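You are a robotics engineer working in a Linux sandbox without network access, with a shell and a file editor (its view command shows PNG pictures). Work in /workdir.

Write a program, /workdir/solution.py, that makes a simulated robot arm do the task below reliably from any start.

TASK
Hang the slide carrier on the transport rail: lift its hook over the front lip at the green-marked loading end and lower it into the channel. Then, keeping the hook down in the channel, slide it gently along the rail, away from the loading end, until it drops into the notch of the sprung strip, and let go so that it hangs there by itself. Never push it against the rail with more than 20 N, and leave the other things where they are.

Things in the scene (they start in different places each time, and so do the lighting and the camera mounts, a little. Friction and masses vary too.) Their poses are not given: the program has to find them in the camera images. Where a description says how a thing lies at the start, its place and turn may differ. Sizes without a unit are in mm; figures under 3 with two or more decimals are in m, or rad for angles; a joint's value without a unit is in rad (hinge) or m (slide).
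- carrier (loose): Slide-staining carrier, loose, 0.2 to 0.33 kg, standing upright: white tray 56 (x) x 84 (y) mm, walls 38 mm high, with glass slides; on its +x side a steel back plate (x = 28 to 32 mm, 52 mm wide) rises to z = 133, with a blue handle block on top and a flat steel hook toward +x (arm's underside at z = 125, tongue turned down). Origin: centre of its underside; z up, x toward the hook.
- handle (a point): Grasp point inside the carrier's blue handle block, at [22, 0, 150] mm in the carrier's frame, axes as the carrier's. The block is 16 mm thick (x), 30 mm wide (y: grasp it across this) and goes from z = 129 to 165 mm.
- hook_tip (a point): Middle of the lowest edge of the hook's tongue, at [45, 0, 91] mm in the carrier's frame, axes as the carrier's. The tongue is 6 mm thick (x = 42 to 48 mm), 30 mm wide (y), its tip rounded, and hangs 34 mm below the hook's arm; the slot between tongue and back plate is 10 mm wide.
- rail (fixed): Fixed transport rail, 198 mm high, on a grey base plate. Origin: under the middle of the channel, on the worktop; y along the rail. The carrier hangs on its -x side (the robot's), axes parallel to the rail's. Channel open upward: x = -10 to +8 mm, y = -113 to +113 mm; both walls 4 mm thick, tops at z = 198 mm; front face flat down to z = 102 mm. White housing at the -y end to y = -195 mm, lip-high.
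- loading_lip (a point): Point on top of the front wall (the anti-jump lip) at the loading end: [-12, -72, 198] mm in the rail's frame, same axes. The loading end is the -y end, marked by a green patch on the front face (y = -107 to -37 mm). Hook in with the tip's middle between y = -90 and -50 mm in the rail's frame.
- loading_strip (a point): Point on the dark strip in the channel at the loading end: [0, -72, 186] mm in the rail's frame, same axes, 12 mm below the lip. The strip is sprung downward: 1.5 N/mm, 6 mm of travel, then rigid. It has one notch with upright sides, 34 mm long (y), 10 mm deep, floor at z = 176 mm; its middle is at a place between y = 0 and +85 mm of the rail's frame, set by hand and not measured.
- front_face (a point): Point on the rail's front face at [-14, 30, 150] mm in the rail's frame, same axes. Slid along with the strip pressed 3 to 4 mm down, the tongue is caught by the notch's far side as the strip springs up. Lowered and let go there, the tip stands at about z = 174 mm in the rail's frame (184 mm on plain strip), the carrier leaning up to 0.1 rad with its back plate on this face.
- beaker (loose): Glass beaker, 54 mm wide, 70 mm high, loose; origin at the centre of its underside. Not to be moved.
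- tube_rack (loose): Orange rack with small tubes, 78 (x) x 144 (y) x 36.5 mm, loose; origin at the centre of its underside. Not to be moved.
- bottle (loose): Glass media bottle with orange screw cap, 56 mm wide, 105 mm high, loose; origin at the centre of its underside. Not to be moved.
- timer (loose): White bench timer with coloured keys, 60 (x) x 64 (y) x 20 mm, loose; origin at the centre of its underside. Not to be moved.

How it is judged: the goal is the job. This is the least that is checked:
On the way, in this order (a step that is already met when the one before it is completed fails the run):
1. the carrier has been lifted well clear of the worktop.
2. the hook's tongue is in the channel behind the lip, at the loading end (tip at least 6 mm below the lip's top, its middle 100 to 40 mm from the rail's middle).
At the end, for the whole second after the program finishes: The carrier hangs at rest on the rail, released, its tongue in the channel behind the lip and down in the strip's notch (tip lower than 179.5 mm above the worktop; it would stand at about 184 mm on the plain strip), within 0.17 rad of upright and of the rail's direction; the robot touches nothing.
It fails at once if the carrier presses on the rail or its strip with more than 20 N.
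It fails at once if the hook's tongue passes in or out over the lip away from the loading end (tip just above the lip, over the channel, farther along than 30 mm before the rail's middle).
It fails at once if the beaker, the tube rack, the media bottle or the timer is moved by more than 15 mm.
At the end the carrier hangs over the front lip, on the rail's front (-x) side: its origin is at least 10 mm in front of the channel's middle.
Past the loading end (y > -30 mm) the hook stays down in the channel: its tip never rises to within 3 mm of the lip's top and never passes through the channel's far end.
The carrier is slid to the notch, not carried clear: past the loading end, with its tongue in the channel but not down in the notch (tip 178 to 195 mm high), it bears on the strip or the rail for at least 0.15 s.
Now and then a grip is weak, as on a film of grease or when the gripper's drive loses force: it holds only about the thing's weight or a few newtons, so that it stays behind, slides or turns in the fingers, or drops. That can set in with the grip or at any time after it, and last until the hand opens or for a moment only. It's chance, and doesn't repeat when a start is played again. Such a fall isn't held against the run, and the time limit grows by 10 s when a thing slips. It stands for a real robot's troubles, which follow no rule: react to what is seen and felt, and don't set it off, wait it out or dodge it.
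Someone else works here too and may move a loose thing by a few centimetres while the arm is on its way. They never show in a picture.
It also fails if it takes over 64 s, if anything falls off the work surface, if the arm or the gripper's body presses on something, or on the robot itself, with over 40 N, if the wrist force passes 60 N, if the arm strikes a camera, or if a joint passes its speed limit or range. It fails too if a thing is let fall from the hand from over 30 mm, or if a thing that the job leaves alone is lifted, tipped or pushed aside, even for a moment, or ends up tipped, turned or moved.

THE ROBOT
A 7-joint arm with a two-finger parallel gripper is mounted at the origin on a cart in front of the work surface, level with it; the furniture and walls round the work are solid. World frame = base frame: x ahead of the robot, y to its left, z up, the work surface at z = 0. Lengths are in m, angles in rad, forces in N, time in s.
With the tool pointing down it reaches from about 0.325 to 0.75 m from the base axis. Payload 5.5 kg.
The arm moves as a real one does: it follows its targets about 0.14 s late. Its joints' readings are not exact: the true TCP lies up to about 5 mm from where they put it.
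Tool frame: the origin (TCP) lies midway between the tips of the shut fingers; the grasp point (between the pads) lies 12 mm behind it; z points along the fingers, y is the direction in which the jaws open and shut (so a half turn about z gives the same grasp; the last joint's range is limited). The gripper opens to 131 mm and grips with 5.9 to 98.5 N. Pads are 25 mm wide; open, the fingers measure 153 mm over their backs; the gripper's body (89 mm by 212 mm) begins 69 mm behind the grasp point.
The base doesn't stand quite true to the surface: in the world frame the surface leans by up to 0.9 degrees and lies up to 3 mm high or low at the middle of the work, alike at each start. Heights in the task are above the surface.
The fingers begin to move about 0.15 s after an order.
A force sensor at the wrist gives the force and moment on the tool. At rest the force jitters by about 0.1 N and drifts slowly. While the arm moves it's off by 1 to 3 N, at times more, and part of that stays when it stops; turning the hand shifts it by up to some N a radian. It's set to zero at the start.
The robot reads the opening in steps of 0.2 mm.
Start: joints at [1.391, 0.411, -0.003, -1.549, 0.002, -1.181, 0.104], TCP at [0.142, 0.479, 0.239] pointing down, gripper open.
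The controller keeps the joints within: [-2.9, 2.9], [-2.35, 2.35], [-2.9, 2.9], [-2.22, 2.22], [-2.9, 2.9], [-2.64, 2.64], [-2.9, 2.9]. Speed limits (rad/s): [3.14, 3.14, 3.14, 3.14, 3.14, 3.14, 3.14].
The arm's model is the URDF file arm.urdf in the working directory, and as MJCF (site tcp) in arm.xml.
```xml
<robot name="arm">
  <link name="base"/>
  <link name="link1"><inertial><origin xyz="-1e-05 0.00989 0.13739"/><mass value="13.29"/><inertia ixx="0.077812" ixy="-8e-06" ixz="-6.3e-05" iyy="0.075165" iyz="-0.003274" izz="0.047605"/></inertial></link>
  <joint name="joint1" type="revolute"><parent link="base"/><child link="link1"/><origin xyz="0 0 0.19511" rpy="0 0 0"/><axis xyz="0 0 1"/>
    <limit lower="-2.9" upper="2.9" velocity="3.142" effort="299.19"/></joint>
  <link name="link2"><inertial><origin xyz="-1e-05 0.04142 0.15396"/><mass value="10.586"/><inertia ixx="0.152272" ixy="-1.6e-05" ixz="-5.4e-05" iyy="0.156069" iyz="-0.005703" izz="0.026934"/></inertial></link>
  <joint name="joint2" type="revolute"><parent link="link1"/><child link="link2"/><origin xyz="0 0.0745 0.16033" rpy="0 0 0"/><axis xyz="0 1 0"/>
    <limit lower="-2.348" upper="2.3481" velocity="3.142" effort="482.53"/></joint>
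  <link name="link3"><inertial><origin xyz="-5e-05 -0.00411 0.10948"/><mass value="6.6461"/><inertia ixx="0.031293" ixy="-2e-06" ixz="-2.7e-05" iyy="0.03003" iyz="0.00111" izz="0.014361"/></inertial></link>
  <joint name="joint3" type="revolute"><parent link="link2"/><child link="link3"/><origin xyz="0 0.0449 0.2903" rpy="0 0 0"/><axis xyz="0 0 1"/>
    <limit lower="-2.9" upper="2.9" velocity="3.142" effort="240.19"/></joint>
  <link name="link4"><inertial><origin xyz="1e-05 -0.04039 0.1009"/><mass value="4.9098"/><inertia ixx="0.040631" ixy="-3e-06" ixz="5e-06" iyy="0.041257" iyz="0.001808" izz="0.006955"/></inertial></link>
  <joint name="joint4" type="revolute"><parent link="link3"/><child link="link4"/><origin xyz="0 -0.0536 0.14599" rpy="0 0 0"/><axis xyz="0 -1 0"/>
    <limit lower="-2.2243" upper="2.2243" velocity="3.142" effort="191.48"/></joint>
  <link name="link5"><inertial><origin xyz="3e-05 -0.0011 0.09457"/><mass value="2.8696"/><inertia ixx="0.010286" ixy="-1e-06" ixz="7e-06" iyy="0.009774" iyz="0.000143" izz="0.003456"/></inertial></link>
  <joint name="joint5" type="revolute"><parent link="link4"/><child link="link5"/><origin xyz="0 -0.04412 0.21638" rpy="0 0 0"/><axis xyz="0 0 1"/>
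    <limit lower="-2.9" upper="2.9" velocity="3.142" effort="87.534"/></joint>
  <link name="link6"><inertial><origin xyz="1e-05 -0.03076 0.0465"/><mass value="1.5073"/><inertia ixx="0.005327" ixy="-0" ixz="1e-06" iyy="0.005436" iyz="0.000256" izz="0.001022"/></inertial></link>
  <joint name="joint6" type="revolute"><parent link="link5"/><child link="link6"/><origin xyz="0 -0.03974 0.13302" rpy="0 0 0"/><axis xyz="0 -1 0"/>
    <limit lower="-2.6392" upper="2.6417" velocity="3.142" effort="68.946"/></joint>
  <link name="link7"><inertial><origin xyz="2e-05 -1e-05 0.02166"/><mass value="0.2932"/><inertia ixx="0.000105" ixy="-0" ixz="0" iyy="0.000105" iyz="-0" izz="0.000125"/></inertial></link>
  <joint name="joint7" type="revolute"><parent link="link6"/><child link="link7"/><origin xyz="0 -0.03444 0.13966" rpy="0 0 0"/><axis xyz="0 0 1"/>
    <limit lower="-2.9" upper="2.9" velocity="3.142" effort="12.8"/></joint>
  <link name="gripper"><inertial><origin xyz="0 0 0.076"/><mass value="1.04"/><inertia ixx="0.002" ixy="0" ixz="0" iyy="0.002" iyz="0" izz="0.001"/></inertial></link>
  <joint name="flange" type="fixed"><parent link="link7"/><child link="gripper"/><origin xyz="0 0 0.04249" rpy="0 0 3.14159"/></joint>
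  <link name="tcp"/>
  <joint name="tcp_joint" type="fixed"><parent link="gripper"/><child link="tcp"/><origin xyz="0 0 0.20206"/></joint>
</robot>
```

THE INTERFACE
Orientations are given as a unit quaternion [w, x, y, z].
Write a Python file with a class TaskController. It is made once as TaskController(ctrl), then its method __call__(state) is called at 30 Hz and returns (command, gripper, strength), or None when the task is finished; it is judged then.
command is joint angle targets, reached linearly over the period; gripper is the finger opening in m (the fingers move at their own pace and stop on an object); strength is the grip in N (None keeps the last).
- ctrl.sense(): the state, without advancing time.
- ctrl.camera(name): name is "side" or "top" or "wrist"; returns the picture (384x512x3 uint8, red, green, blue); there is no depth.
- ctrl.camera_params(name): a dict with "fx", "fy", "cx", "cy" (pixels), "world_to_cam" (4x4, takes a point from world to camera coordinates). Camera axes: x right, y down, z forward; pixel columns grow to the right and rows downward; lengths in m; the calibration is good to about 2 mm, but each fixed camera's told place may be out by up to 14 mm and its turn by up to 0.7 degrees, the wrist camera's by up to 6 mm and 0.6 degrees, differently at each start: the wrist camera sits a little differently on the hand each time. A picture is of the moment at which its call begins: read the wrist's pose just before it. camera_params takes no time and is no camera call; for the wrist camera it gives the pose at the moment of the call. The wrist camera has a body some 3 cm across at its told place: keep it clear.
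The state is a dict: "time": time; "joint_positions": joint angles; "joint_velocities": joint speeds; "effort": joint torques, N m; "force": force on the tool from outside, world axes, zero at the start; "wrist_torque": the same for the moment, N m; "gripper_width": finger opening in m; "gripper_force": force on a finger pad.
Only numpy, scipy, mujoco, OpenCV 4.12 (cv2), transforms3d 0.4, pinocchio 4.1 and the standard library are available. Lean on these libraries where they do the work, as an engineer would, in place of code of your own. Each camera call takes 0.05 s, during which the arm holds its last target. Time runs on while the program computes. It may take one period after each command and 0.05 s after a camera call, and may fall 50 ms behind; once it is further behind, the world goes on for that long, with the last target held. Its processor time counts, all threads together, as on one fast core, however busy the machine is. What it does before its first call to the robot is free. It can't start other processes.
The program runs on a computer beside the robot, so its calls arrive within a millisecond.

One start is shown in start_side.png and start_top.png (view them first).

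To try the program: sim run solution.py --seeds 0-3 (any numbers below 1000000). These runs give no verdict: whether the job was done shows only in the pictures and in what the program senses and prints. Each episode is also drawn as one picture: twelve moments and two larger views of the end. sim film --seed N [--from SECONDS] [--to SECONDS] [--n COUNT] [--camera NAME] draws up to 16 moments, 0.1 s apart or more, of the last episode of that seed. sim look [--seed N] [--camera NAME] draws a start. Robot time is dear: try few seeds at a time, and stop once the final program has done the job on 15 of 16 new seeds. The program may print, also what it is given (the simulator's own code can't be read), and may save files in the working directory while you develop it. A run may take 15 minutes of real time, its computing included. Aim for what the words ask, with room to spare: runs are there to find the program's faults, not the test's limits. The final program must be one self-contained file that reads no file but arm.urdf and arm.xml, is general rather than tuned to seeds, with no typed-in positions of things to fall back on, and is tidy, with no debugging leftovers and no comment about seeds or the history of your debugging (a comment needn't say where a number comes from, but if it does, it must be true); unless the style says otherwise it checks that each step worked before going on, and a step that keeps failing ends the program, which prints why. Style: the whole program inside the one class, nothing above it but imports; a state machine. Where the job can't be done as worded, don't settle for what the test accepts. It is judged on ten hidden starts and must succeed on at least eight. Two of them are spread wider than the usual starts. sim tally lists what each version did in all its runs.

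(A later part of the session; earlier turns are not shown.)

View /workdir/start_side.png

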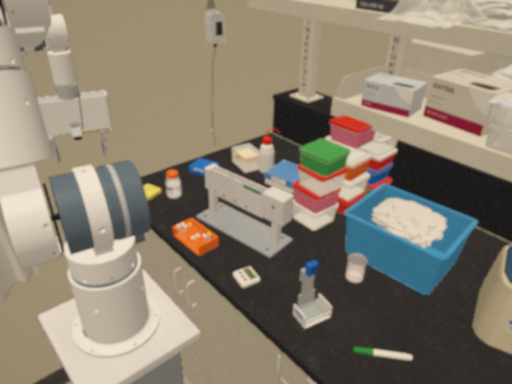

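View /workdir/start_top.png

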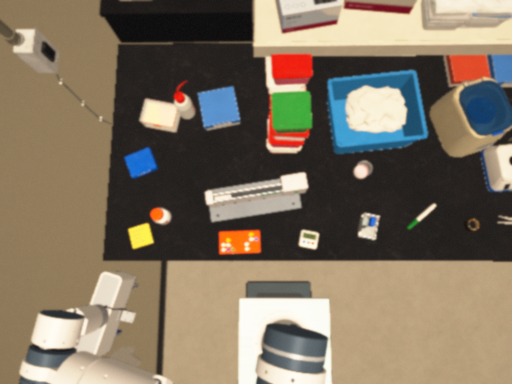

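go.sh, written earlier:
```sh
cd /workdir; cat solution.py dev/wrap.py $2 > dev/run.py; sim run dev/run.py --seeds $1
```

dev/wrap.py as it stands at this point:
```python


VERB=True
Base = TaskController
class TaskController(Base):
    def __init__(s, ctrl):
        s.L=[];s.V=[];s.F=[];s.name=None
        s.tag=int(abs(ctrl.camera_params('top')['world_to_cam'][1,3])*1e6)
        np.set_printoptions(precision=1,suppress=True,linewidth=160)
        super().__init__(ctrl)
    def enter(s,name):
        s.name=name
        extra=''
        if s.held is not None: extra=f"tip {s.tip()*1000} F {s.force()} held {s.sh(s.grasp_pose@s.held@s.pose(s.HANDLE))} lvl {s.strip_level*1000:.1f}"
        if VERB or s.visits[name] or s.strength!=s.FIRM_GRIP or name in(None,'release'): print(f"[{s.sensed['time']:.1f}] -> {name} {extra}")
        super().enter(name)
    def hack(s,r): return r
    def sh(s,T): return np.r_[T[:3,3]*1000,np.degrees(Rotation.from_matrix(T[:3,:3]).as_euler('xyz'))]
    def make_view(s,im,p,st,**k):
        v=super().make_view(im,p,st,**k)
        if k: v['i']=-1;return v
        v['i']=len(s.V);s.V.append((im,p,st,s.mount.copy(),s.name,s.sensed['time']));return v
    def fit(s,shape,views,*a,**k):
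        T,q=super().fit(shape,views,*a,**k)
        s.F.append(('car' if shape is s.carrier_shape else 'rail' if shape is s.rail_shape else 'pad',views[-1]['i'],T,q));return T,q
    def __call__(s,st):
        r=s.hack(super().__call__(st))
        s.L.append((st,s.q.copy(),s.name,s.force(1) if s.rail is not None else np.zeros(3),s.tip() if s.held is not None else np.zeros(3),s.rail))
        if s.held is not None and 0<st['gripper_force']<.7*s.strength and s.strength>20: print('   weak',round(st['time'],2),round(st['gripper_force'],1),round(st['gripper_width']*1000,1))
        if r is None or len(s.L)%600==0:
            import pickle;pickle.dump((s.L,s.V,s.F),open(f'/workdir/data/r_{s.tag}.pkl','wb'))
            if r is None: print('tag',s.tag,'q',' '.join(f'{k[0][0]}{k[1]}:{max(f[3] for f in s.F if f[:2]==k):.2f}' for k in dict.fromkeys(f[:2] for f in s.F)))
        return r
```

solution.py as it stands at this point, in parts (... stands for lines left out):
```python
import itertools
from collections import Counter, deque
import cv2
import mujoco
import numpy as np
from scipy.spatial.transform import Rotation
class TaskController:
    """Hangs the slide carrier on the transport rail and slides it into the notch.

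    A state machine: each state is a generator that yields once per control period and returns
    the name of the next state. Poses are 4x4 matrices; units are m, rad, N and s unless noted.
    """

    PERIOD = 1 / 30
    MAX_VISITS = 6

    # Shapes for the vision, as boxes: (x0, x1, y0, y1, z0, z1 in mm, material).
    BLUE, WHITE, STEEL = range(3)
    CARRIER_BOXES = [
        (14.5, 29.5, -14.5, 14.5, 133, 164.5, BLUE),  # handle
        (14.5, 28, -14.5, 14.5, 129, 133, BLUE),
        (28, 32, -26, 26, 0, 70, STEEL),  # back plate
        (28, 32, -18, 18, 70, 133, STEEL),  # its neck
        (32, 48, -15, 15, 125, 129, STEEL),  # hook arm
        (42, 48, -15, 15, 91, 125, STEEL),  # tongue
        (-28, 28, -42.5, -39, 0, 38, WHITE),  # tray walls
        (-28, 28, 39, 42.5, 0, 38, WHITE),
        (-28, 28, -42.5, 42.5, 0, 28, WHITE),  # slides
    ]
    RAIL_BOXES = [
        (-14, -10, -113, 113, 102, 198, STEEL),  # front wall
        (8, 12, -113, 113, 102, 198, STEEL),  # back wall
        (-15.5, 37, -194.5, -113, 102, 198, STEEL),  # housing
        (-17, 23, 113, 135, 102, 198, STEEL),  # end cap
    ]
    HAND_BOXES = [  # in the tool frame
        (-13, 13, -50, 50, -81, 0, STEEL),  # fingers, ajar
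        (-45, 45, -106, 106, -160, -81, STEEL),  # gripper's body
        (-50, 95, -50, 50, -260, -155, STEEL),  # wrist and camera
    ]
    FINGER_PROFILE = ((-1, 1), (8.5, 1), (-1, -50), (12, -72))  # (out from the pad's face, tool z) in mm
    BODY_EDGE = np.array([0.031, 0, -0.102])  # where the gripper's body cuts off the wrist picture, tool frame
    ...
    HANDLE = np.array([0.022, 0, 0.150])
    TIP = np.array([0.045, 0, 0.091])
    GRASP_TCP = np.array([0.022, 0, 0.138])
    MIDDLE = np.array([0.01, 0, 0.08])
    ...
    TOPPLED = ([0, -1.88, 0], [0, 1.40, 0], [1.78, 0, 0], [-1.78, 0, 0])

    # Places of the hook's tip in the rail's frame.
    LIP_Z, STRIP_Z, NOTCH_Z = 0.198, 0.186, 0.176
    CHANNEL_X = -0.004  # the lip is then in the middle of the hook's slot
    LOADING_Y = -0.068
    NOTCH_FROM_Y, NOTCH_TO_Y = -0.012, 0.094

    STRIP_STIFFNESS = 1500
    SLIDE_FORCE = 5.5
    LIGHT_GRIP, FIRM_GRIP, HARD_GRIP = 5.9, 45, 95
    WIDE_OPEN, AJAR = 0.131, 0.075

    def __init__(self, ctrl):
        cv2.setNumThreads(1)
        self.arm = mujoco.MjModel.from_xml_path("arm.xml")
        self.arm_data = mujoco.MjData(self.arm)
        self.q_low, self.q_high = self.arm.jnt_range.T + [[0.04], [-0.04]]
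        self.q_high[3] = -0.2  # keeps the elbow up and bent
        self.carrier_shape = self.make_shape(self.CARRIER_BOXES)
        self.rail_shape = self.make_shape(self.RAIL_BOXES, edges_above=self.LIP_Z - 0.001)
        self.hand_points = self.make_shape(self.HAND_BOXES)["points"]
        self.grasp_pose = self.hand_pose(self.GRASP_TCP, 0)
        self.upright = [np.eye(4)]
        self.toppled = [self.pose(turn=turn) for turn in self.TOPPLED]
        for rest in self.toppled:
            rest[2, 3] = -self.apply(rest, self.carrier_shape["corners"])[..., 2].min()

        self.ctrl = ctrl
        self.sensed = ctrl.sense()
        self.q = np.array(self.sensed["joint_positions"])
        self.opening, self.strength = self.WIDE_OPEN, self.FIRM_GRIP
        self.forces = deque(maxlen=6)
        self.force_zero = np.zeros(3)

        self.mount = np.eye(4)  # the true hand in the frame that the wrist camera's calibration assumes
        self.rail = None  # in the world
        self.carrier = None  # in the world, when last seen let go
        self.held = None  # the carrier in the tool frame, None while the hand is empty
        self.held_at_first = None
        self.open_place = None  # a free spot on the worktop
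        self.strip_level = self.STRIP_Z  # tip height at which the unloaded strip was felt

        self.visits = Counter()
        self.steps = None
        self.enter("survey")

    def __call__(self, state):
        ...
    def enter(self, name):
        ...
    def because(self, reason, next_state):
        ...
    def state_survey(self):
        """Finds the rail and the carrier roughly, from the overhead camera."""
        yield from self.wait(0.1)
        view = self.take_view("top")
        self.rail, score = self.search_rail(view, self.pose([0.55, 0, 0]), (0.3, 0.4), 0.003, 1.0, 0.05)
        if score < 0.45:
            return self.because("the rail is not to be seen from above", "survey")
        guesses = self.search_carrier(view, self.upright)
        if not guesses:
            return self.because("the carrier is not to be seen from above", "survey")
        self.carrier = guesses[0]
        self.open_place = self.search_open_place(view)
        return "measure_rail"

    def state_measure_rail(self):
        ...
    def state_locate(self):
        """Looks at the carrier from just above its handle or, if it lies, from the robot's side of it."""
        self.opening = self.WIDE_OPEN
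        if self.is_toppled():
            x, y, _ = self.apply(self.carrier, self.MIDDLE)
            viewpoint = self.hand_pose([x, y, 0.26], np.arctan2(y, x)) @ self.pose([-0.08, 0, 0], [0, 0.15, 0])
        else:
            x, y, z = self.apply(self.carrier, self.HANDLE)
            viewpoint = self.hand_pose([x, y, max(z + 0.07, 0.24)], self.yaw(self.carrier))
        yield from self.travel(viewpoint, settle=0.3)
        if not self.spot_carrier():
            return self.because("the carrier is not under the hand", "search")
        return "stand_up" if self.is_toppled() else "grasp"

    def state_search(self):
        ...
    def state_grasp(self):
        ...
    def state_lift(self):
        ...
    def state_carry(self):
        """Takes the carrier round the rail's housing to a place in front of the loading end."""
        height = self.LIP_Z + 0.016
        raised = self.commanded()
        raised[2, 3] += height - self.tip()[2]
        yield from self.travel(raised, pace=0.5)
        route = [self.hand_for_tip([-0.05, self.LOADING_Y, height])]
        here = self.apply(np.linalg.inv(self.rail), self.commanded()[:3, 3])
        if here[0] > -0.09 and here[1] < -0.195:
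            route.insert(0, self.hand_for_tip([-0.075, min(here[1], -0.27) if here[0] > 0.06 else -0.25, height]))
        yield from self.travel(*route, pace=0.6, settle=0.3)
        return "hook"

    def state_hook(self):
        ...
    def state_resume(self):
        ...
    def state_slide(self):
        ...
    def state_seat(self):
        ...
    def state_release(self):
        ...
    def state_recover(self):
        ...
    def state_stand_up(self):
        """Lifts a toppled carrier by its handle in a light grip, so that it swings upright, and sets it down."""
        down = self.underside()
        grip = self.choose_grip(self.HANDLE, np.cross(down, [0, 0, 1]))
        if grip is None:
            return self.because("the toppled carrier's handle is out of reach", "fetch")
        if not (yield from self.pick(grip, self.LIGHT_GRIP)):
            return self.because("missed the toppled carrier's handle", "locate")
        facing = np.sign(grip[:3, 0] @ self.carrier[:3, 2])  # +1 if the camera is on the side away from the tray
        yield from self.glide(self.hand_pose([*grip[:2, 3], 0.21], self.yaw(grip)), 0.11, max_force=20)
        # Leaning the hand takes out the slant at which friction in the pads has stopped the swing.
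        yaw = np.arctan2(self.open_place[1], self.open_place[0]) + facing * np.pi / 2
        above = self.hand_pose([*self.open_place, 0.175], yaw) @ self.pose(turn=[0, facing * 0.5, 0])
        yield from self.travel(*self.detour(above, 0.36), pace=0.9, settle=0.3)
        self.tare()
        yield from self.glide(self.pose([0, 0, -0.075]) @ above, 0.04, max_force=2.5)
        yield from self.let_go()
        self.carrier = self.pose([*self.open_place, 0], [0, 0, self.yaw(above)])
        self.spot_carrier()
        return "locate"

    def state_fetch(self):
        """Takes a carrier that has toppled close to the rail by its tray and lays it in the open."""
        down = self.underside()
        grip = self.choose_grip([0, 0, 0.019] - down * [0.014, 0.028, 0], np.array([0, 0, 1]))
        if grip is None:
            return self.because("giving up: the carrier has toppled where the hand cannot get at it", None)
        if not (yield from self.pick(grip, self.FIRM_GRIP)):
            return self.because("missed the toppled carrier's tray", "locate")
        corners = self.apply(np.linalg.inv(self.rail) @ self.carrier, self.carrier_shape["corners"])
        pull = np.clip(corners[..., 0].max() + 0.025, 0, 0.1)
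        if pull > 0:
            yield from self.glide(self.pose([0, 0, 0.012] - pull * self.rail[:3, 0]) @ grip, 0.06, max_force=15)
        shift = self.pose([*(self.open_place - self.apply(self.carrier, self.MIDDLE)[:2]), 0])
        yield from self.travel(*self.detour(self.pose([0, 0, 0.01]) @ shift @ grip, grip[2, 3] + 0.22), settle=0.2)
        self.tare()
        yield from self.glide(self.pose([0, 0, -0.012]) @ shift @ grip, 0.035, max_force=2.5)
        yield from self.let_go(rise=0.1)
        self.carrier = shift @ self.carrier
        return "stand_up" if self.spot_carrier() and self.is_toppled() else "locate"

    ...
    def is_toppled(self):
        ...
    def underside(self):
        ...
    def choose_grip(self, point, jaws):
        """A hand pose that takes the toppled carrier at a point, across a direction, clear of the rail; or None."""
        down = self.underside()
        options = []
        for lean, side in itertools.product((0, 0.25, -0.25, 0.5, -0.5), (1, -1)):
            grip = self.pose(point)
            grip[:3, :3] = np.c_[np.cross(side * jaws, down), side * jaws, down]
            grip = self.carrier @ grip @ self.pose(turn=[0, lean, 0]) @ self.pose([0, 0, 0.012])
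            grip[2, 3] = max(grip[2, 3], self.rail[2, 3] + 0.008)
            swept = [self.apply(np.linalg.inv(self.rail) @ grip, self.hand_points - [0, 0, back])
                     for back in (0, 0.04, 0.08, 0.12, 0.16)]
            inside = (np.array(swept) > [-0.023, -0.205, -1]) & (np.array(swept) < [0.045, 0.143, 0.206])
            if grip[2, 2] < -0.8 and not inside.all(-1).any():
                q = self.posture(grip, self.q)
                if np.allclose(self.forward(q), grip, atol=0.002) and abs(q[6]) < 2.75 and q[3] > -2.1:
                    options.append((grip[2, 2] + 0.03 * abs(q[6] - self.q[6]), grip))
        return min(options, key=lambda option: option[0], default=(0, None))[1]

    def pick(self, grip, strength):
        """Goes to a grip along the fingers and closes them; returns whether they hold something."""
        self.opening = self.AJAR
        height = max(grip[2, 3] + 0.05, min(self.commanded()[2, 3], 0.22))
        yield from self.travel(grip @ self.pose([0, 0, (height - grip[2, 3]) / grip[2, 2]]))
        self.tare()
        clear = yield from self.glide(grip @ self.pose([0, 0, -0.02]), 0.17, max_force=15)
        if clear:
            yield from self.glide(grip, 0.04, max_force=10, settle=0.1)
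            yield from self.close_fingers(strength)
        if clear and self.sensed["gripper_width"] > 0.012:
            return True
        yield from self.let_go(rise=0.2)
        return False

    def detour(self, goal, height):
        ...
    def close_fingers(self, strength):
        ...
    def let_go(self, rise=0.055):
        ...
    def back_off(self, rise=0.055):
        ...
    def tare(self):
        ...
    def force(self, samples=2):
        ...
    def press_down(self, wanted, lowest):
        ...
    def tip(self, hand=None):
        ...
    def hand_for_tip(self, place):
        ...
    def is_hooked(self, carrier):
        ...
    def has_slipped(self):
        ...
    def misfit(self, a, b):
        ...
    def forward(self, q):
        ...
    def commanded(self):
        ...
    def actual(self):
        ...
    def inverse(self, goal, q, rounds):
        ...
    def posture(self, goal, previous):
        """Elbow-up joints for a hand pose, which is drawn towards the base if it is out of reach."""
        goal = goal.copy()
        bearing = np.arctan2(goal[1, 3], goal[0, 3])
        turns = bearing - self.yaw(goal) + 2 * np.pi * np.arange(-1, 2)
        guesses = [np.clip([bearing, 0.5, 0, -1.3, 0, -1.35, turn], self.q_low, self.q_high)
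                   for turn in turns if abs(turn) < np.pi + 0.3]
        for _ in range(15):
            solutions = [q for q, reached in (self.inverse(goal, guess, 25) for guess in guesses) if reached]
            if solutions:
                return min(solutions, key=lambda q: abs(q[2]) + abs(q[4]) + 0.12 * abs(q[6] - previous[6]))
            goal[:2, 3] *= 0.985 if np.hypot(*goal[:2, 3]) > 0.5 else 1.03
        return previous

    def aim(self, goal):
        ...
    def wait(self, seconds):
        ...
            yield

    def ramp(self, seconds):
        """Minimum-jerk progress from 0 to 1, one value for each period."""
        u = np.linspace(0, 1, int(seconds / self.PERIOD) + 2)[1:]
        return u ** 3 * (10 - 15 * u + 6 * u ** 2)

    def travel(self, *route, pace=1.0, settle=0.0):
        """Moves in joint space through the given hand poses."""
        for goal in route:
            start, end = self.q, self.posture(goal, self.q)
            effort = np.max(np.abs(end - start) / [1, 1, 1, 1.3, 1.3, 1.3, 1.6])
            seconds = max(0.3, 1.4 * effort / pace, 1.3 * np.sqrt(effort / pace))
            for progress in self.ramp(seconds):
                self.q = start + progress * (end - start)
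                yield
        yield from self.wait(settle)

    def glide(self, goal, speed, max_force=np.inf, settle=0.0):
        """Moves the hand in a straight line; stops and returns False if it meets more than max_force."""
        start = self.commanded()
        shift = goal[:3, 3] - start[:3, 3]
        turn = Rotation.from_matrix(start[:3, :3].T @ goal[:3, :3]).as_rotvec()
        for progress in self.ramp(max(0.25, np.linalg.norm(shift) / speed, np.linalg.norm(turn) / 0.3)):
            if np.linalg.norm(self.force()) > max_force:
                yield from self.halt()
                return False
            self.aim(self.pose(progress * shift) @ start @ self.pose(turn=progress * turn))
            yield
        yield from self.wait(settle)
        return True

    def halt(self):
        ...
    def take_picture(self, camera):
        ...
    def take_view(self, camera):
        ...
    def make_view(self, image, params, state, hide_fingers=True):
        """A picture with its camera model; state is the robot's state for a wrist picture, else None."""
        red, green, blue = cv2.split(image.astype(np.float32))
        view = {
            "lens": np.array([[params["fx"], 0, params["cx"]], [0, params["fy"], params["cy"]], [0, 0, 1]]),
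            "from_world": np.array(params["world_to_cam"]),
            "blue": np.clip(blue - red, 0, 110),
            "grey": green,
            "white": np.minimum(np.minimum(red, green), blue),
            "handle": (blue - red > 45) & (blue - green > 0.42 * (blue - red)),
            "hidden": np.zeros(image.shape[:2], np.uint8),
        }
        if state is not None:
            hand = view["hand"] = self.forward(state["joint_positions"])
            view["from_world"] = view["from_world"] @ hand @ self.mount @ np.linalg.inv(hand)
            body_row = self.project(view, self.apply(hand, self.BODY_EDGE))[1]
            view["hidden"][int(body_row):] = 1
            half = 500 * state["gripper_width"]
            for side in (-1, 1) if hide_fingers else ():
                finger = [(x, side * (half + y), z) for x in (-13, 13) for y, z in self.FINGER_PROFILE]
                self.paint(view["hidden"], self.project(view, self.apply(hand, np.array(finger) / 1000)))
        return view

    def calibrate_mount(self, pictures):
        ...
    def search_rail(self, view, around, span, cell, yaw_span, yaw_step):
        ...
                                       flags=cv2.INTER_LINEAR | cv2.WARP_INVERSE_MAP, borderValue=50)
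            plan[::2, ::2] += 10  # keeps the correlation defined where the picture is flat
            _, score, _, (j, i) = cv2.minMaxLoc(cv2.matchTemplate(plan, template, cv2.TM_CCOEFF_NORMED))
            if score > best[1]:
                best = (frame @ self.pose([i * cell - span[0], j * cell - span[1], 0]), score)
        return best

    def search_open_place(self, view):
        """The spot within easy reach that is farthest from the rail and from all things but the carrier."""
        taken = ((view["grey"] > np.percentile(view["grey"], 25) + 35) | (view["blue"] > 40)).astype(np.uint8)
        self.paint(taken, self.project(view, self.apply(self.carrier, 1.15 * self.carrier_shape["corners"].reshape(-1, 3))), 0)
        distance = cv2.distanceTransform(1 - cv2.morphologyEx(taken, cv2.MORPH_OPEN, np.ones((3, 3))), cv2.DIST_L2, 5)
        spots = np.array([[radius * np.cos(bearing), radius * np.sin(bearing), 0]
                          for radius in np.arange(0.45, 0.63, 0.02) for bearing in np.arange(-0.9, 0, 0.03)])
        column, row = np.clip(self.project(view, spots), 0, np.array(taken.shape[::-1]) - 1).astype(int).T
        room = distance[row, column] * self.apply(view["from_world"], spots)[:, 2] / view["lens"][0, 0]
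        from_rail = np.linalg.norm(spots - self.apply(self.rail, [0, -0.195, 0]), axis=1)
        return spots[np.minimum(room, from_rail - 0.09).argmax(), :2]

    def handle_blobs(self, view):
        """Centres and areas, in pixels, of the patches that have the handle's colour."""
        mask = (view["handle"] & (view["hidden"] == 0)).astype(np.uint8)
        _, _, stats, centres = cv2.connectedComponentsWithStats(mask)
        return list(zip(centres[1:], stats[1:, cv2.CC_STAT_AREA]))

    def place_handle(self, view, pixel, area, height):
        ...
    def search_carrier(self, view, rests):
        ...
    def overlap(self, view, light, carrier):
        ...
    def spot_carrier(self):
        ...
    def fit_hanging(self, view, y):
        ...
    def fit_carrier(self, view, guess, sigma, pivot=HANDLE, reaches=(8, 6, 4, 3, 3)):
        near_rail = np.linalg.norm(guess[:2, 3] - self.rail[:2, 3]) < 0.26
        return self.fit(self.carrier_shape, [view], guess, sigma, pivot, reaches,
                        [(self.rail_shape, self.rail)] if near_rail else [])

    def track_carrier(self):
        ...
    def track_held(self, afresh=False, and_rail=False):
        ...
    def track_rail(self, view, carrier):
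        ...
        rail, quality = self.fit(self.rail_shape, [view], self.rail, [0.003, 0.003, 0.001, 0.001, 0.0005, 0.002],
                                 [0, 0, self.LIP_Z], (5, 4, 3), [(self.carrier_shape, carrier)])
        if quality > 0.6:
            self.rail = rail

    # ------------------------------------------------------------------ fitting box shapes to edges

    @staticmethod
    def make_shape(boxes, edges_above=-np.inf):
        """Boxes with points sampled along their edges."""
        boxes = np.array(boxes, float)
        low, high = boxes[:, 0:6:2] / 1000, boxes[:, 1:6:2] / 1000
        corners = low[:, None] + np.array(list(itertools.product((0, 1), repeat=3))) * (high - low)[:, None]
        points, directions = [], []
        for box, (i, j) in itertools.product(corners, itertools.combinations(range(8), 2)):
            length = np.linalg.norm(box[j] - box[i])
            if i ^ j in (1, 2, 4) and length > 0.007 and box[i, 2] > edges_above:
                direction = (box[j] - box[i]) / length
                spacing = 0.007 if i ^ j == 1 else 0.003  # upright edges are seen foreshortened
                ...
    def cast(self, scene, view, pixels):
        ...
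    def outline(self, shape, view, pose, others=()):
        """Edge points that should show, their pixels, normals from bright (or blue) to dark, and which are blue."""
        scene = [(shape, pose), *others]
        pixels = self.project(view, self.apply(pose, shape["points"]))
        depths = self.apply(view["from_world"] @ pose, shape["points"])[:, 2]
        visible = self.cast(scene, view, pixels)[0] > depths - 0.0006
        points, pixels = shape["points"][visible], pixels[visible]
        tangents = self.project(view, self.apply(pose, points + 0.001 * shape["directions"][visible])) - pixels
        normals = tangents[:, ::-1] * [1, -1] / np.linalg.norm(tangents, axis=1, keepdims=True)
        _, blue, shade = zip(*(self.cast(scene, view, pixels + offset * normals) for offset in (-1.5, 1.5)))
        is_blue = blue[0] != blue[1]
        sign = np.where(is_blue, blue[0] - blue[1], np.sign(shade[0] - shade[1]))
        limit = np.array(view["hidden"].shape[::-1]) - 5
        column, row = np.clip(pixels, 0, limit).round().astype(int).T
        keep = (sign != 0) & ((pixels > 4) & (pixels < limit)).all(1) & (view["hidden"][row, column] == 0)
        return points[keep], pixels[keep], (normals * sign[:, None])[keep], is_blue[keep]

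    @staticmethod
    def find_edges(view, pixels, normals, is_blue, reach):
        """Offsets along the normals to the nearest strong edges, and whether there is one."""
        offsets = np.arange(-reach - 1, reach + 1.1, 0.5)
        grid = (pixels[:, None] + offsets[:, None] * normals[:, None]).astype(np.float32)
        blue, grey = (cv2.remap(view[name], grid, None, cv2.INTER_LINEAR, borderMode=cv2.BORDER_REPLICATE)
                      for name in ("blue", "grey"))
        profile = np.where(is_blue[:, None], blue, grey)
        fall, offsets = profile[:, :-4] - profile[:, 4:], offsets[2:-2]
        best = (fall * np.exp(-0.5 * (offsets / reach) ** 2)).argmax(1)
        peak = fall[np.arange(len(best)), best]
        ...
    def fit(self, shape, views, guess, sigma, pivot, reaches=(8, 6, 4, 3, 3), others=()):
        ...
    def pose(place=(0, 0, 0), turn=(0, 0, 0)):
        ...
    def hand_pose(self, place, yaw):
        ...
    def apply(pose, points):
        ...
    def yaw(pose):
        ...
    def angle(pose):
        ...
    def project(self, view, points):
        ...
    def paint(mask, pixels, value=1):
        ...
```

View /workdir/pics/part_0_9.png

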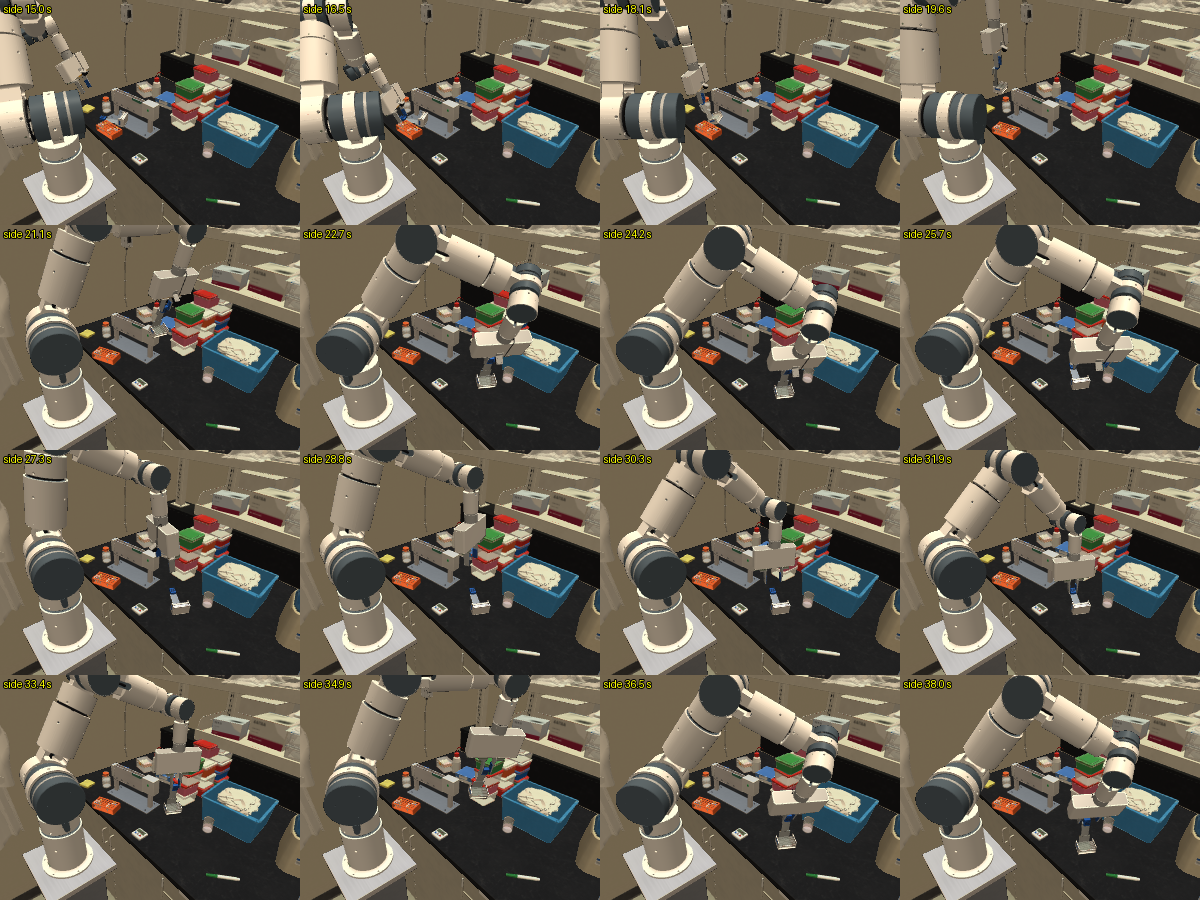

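```bash
cd /workdir; python3 - <<'E'
s=open('solution.py').read()
def rep(a,b):
    global s
    assert s.count(a)==1,(a,s.count(a));s=s.replace(a,b)
def between(a,b,new):
    global s
    i=s.index(a);j=s.index(b,i);s=s[:i]+new+s[j:]
rep("-26, 26, 0, 70,","-26, 26, 0, 63,");rep("-18, 18, 70, 133","-18, 18, 63, 133")
between("        facing = np.sign","    def state_fetch",'''        yield from self.glide(self.hand_pose([*grip[:2, 3], 0.21], self.yaw(grip)), 0.11, max_force=20)
        yaw = self.yaw(grip) + self.bearing(self.open_place) - self.bearing(grip[:2, 3])
        yield from self.travel(*self.detour(self.hand_pose([*self.open_place, 0.168], yaw), 0.37), pace=0.9, settle=0.4)
        self.tare()
        yield from self.glide(self.hand_pose([*self.open_place, 0.12], yaw), 0.015, max_force=2, settle=0.2)
        yield from self.let_go(rise=0.1)
        self.carrier = self.pose([*self.open_place, 0], [0, 0, yaw])
        self.spot_carrier()
        return "locate"

''')
between("            swept = [","                q = self.posture",'''            swept = np.vstack([self.apply(grip, self.hand_points - [0, 0, back]) for back in (0, 0.04, 0.08, 0.12, 0.16)])
            if grip[2, 2] < -0.8 and not self.near_rail(swept, 0.008) and not self.in_clutter(swept):
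''')
rep("across a direction, clear of the rail; or None.","across a direction, and hits nothing; or None.")
rep("    def pick(self",'''    def near_rail(self, points, margin):
        """Whether any of the points is within a margin of the space that the rail stands in."""
        points = self.apply(np.linalg.inv(self.rail), points)
        low, high = self.rail_shape["low"].min(0) - [0, 0, 1], self.rail_shape["high"].max(0)
        return ((points > low - margin) & (points < high + margin)).all(-1).any()

    def in_clutter(self, points):
        """Whether any of the points may be inside one of the bulky things seen from above."""
        view, clutter = self.clutter
        return self.look_up(clutter, self.project(view, points[points[:, 2] < self.CLUTTER_HEIGHT])).any()

    def pick(self''')
rep("    STRIP_STIFFNESS =","    CLUTTER_HEIGHT = 0.28\n    STRIP_STIFFNESS =")
rep("        self.open_place = self.search_open_place(view)\n","        self.map_worktop(view)\n")
rep("        self.open_place = None  # a free spot on the worktop\n","        self.open_place = None  # a free spot on the worktop\n        self.clutter = None  # the overhead view and a mask of the bulky things in it\n")
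between("    def search_open_place","    def handle_blobs",'''    def map_worktop(self, view):
        """Notes the freest spot within easy reach, and the bulky things that stand farther out than it."""
        taken = ((view["grey"] > np.percentile(view["grey"], 25) + 30) | (view["blue"] > 40) | view["red"]).astype(np.uint8)
        corners = 1.15 * self.carrier_shape["corners"].reshape(-1, 3)
        self.paint(taken, self.project(view, self.apply(self.carrier, corners)), 0)
        taken = cv2.morphologyEx(taken, cv2.MORPH_OPEN, np.ones((3, 3)))
        spots = np.array([[radius * np.cos(bearing), radius * np.sin(bearing), 0]
                          for radius in np.arange(0.45, 0.63, 0.02) for bearing in np.arange(-0.9, 0, 0.03)])
        room = self.look_up(cv2.distanceTransform(1 - taken, cv2.DIST_L2, 5), self.project(view, spots))
        room = room * self.apply(view["from_world"], spots)[:, 2] / view["lens"][0, 0]
        from_rail = np.linalg.norm(spots - self.apply(self.rail, [0, -0.195, 0]), axis=1)
        spot = spots[np.minimum(room, from_rail - 0.09).argmax()]

        rail_and_plate = np.array(list(itertools.product((-0.08, 0.06), (-0.2, 0.16), (0, self.LIP_Z))))
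        self.paint(taken, self.project(view, self.apply(self.rail, rail_and_plate)), 0)
        taken[int(self.project(view, spot)[1]):] = 0
        bulky = cv2.dilate(cv2.morphologyEx(taken, cv2.MORPH_OPEN, np.ones((21, 21))), np.ones((9, 9)))
        self.open_place, self.clutter = spot[:2], (view, bulky)

''')
rep('''            "grey": green,
''','''            "grey": green,
            "red": red - green > 40,
''')
rep("    @staticmethod\n    def paint",'''    @staticmethod
    def look_up(image, pixels):
        column, row = np.clip(np.round(pixels), 0, np.array(image.shape[::-1]) - 1).astype(int).T
        return image[row, column]

    @staticmethod
    def paint''')
rep('''        column, row = np.clip(pixels, 0, limit).round().astype(int).T
        keep = (sign != 0) & ((pixels > 4) & (pixels < limit)).all(1) & (view["hidden"][row, column] == 0)''',
'''        keep = (sign != 0) & ((pixels > 4) & (pixels < limit)).all(1) & (self.look_up(view["hidden"], pixels) == 0)''')
rep("    @staticmethod\n    def angle",'''    @staticmethod
    def bearing(place):
        return np.arctan2(place[1], place[0])

    @staticmethod
    def angle''')
rep("np.arctan2(y, x)","self.bearing([x, y])");rep("bearing = np.arctan2(goal[1, 3], goal[0, 3])","bearing = self.bearing(goal[:2, 3])")
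between("    def travel(","    def glide(",'''    def plan(self, goal, pace):
        """Joint targets, one for each period, that take the TCP in a straight line to a hand pose."""
        start, end = self.q, self.posture(goal, self.q)
        first, last = self.forward(start)[:3, 3], self.forward(end)[:3, 3]
        effort = np.max(np.abs(end - start) / [1, 1, 1, 1.3, 1.3, 1.3, 1.6])
        for progress in self.ramp(max(0.3, 1.4 * effort / pace, 1.3 * np.sqrt(effort / pace))):
            q = start + progress * (end - start)
            hand = self.forward(q)
            hand[:3, 3] = first + progress * (last - first)
            yield self.inverse(hand, q, rounds=4)[0]

    def travel(self, *route, pace=1.0, settle=0.0):
        """Makes free moves through the given hand poses."""
        for goal in route:
            for q in self.plan(goal, pace):
                self.step_to(q)
                yield
        yield from self.wait(settle)

''')
between("    def aim(","    def wait(",'''    def step_to(self, q):
        """Sets this period's joint targets, within the speed limit."""
        self.q = self.q + (q - self.q) * min(1, self.MAX_JOINT_SPEED * self.PERIOD / (np.abs(q - self.q).max() + 1e-12))

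    def aim(self, goal):
        """Sets this period's joint targets for a hand pose close to the last one."""
        self.step_to(self.inverse(goal, self.q, rounds=5)[0])

''')
rep("    MAX_VISITS = 6\n","    MAX_VISITS = 6\n    MAX_JOINT_SPEED = 2.4\n")
between("        route = [self.hand_for_tip","        return \"hook\"\n\n    def state_hook",'''        route = [self.hand_for_tip([-0.05, self.LOADING_Y, height])]
        swept = [self.apply(self.forward(q) @ self.held, self.carrier_shape["corners"]) for q in self.plan(route[0], 1)]
        if self.near_rail(swept, 0.022):
            route.insert(0, self.hand_for_tip([-0.06, -0.255, height]))
        yield from self.travel(*route, pace=0.55, settle=0.3)
''')
rep("        near_rail = np.linalg.norm(guess[:2, 3] - self.rail[:2, 3]) < 0.26\n        return self.fit(self.carrier_shape, [view], guess, sigma, pivot, reaches,\n                        [(self.rail_shape, self.rail)] if near_rail else [])",
"        others = [(self.rail_shape, self.rail)] if self.near_rail(guess[:3, 3], 0.12) else []\n        return self.fit(self.carrier_shape, [view], guess, sigma, pivot, reaches, others)")
open('solution.py','w').write(s)
E
sed -i "/print('   weak'/d" dev/wrap.py
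sed -i "s/        if r is None or len/        if r is not None and s.name=='stand_up' and s.strength<10 and len(s.L)%45==0: pass\n        if r is None or len/" dev/wrap.py
dev/py "
o=[]
for tag in (532970,519585,539538,501878,547248,524324,532367,524443,537172):
  L,V,F=load(tag)
  v=s.make_view(*V[0][:3]);s.rail=L[-1][5];s.carrier=s.search_carrier(v,s.upright)[0];s.map_worktop(v);im=V[0][0].copy();c=s.project(v,np.r_[s.open_place,0]);cv2.circle(im,tuple(c.astype(int)),24,(0,255,0))
  cs,_=cv2.findContours(s.clutter[1],cv2.RETR_LIST,cv2.CHAIN_APPROX_SIMPLE);cv2.drawContours(im,cs,-1,(255,0,255),1);o.append(im[40:290,100:480])
cv2.imwrite('m0.png',cv2.resize(np.vstack([np.hstack(o[i:i+3]) for i in (0,3,6)]),None,fx=1.3,fy=1.3)[...,::-1])
"; bash dev/go.sh 7,8,10 dev/drop.py
```

View /workdir/m0.png

```text
seed 7: stopped at 26.40 s: the force at the wrist passed 60 N (26.4 s, 0.5 s of it while the program computed)
  peaks (forces smoothed over 0.04 s; joint_speed as a share of its limit): {'wrist_N': 61.45, 'joint_speed': 0.66}
  printed:
    [0.0] -> survey 
    [0.1] -> measure_rail 
    [3.1] -> locate 
    [5.4] -> grasp 
    [8.2] -> lift tip [ -49.9 -463.6   93.4] F [ 0.  -0.1 -1.8] held [ 23.1   0.1 151.    0.1   0.2  -0. ] lvl 186.0
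      9.0 s: the grip feels weak; squeezing harder
      9.9 s: the carrier slips in the fingers; gripping anew
    [9.9] -> recover tip [ -50.9 -464.2   94.5] F [-2.   1.4  7.8] held [ 23.1  -0.4 149.2  -0.   -0.3  -0.1] lvl 186.0
    [11.0] -> grasp 
    [13.2] -> lift tip [ -50.7 -463.9   93.5] F [-0.3  0.2  0.3] held [ 23.   -0.  150.2   0.1   0.2  -0. ] lvl 186.0
    [14.0] -> carry tip [ -51.2 -463.5  112.7] F [-0.1 -0.1 -2.8] held [ 23.   -0.  150.2   0.1   0.2  -0. ] lvl 186.0
    DROP at [ -53.3 -140.8  214.6]
     19.9 s: the grip feels weak; squeezing harder
     20.4 s: the carrier has left the fingers
    [20.4] -> recover tip [-50.4 -68.7 215. ] F [ 0.5 -0.4  0. ] held [ 23.   -0.  150.2   0.1   0.2  -0. ] lvl 186.0
    [21.7] -> locate 
    [23.1] -> stand_up 
     23.1 s: the toppled carrier's handle is out of reach
    [23.1] -> fetch 
seed 8: ran (56.03 s, 0.54 s of it while the program computed)
  peaks (forces smoothed over 0.04 s; joint_speed as a share of its limit): {'wrist_N': 36.81, 'joint_speed': 0.68}; upsets: ['carrier was moved 16 mm at 5.0 s']
  printed:
    [0.0] -> survey 
    [0.1] -> measure_rail 
    [2.7] -> locate 
    [4.5] -> grasp 
      5.3 s: the carrier is not where it was
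    [5.3] -> grasp 
    [7.6] -> lift tip [-104.5 -579.7   96.1] F [-0.1  0.3 -0.3] held [ 22.3  -0.  150.2   0.1   0.1  -0. ] lvl 186.0
    [8.3] -> carry tip [-104.9 -578.9  114.7] F [-0.1  0.2 -2.4] held [ 22.3  -0.  150.2   0.1   0.1  -0. ] lvl 186.0
    DROP at [ -71.3 -299.5  217. ]
     10.9 s: the grip feels weak; squeezing harder
     11.3 s: the carrier has left the fingers
    [11.3] -> recover tip [ -54.4 -123.5  219.3] F [0.2 1.2 0.3] held [ 22.3  -0.  150.2   0.1   0.1  -0. ] lvl 186.0
    [12.7] -> locate 
    [14.2] -> stand_up 
     14.2 s: the toppled carrier's handle is out of reach
    [14.2] -> fetch 
    [22.2] -> stand_up 
    [31.3] -> locate 
    [33.1] -> grasp 
    [35.5] -> lift tip [-204.  -558.5   96.8] F [-0.2 -0.4  0.1] held [ 21.4  -0.1 149.9   0.    0.1   0. ] lvl 186.0
    [36.2] -> carry tip [-204.5 -558.   115.9] F [-0.1 -0.1 -2.3] held [ 21.4  -0.1 149.9   0.    0.1   0. ] lvl 186.0
    [39.8] -> hook tip [-49.9 -68.9 214.2] F [-0.2 -0.5 -2.2] held [ 21.4  -0.1 149.9   0.    0.1   0. ] lvl 186.0
    [43.9] -> slide tip [ -3.8 -68.2 183.4] F [-0.9 -0.1  5.5] held [ 21.4  -0.1 149.9   0.    0.1   0. ] lvl 187.0
    [52.0] -> seat tip [ -4.9  72.5 182.1] F [ 0.  -0.1 -0.1] held [ 21.4  -0.1 149.9   0.    0.1   0. ] lvl 187.0
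    [53.6] -> release tip [ -5.   73.2 174.8] F [-0.3 -0.1  2.8] held [ 21.4  -0.1 149.9   0.    0.1   0. ] lvl 187.0
     54.7 s: done: the carrier hangs in the notch, tip at [ -5.   71.7 175.1] mm
    [54.7] -> None 
    tag 537172 q p-1:0.73 r2:0.95 c3:0.95 c4:0.96 c5:0.93 c6:0.86 c7:0.83 c8:0.83 r9:0.88 c9:0.83 c10:0.81 c11:0.94 c12:0.93 c13:0.92 c14:0.84 c15:0.82 c16:0.81 c17:0.82 c18:0.88 r18:0.91 c19:0.81 r19:1.00 c20:0.79 r21:0.94 c21:0.88
seed 10: ran (36.53 s, 0.23 s of it while the program computed)
  peaks (forces smoothed over 0.04 s; joint_speed as a share of its limit): {'wrist_N': 4.81, 'joint_speed': 0.45}
  printed:
    [0.0] -> survey 
    [0.1] -> measure_rail 
    [2.8] -> locate 
    [4.3] -> grasp 
    [6.7] -> lift tip [ -10.3 -490.8   95.5] F [-0.3 -0.1 -0.6] held [ 22.6  -0.  150.4   0.1  -0.    0. ] lvl 186.0
    [7.4] -> carry tip [ -11.2 -491.   114.9] F [-0.2 -0.1 -3.2] held [ 22.6  -0.  150.4   0.1  -0.    0. ] lvl 186.0
    DROP at [-50.7 -70.1 215.2]
     11.8 s: the grip feels weak; squeezing harder
    [11.9] -> hook tip [-49.6 -69.1 214.7] F [-0.3  0.2  0.2] held [ 22.6  -0.  150.4   0.1  -0.    0. ] lvl 186.0
     12.3 s: the carrier has left the fingers
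    [12.3] -> recover tip [-55.5 -69.  166.3] F [-0.2 -0.2 -0.1] held [11.3 -0.8 99.3  0.  -5.   0. ] lvl 186.0
    [13.6] -> grasp 
    [16.2] -> lift tip [-43.9 -60.9  89.4] F [ 0.2 -0.  -1.3] held [ 21.6  -0.1 150.2  -0.   -0.1   0. ] lvl 186.0
     16.3 s: the grip feels weak; squeezing harder
     17.9 s: the carrier slips in the fingers; gripping anew
    [17.9] -> recover tip [-43.6 -61.3  71.4] F [-0.1  1.8  1.3] held [ 21.1   0.  130.9   0.   -0.1  -0. ] lvl 186.0
    [19.0] -> grasp 
    [21.2] -> lift tip [-44.8 -61.1  88.4] F [ 0.2 -0.1 -1.1] held [ 21.4  -0.  150.1   0.   -0.1   0. ] lvl 186.0
    [22.0] -> carry tip [-45.4 -61.2 107.6] F [-0.  -0.1 -3.3] held [ 21.4  -0.  150.1   0.   -0.1   0. ] lvl 186.0
    [23.5] -> hook tip [-49.1 -67.9 214.5] F [-0.1  0.1 -3.4] held [ 21.4  -0.  150.1   0.   -0.1   0. ] lvl 186.0
    [27.8] -> slide tip [ -3.8 -68.  181.5] F [-1.3  0.   5.5] held [ 21.4  -0.  150.1   0.   -0.1   0. ] lvl 185.0
    [32.4] -> seat tip [ -4.6  19.6 180.2] F [-0.2  0.2 -0.1] held [ 21.4  -0.  150.1   0.   -0.1   0. ] lvl 185.0
    [34.1] -> release tip [ -4.7  19.9 172.7] F [-0.5 -0.1  2.9] held [ 21.4  -0.  150.1   0.   -0.1   0. ] lvl 185.0
     35.2 s: done: the carrier hangs in the notch, tip at [ -5.9  19.8 171.6] mm
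    [35.2] -> None 
    tag 524443 q p-1:0.91 r2:0.92 c3:0.96 c4:0.86 c5:0.89 c6:0.90 c7:0.90 c8:0.56 r8:0.86 r9:0.91 c9:0.88 r10:0.88 c10:0.89 c11:0.85 c12:0.88 c13:0.89 r14:0.72 c14:0.83 r15:0.70 c15:0.85 c16:0.88 c17:0.92 c18:0.93 c19:0.91 r19:0.88 c20:0.86 r20:0.97 c21:0.83 r22:0.93 c22:0.88
seed 7 drawn, picture: /workdir/pics/film_45_7.png
seed 8 drawn, picture: /workdir/pics/film_45_8.png
seed 10 drawn, picture: /workdir/pics/film_45_10.png
3 run
```

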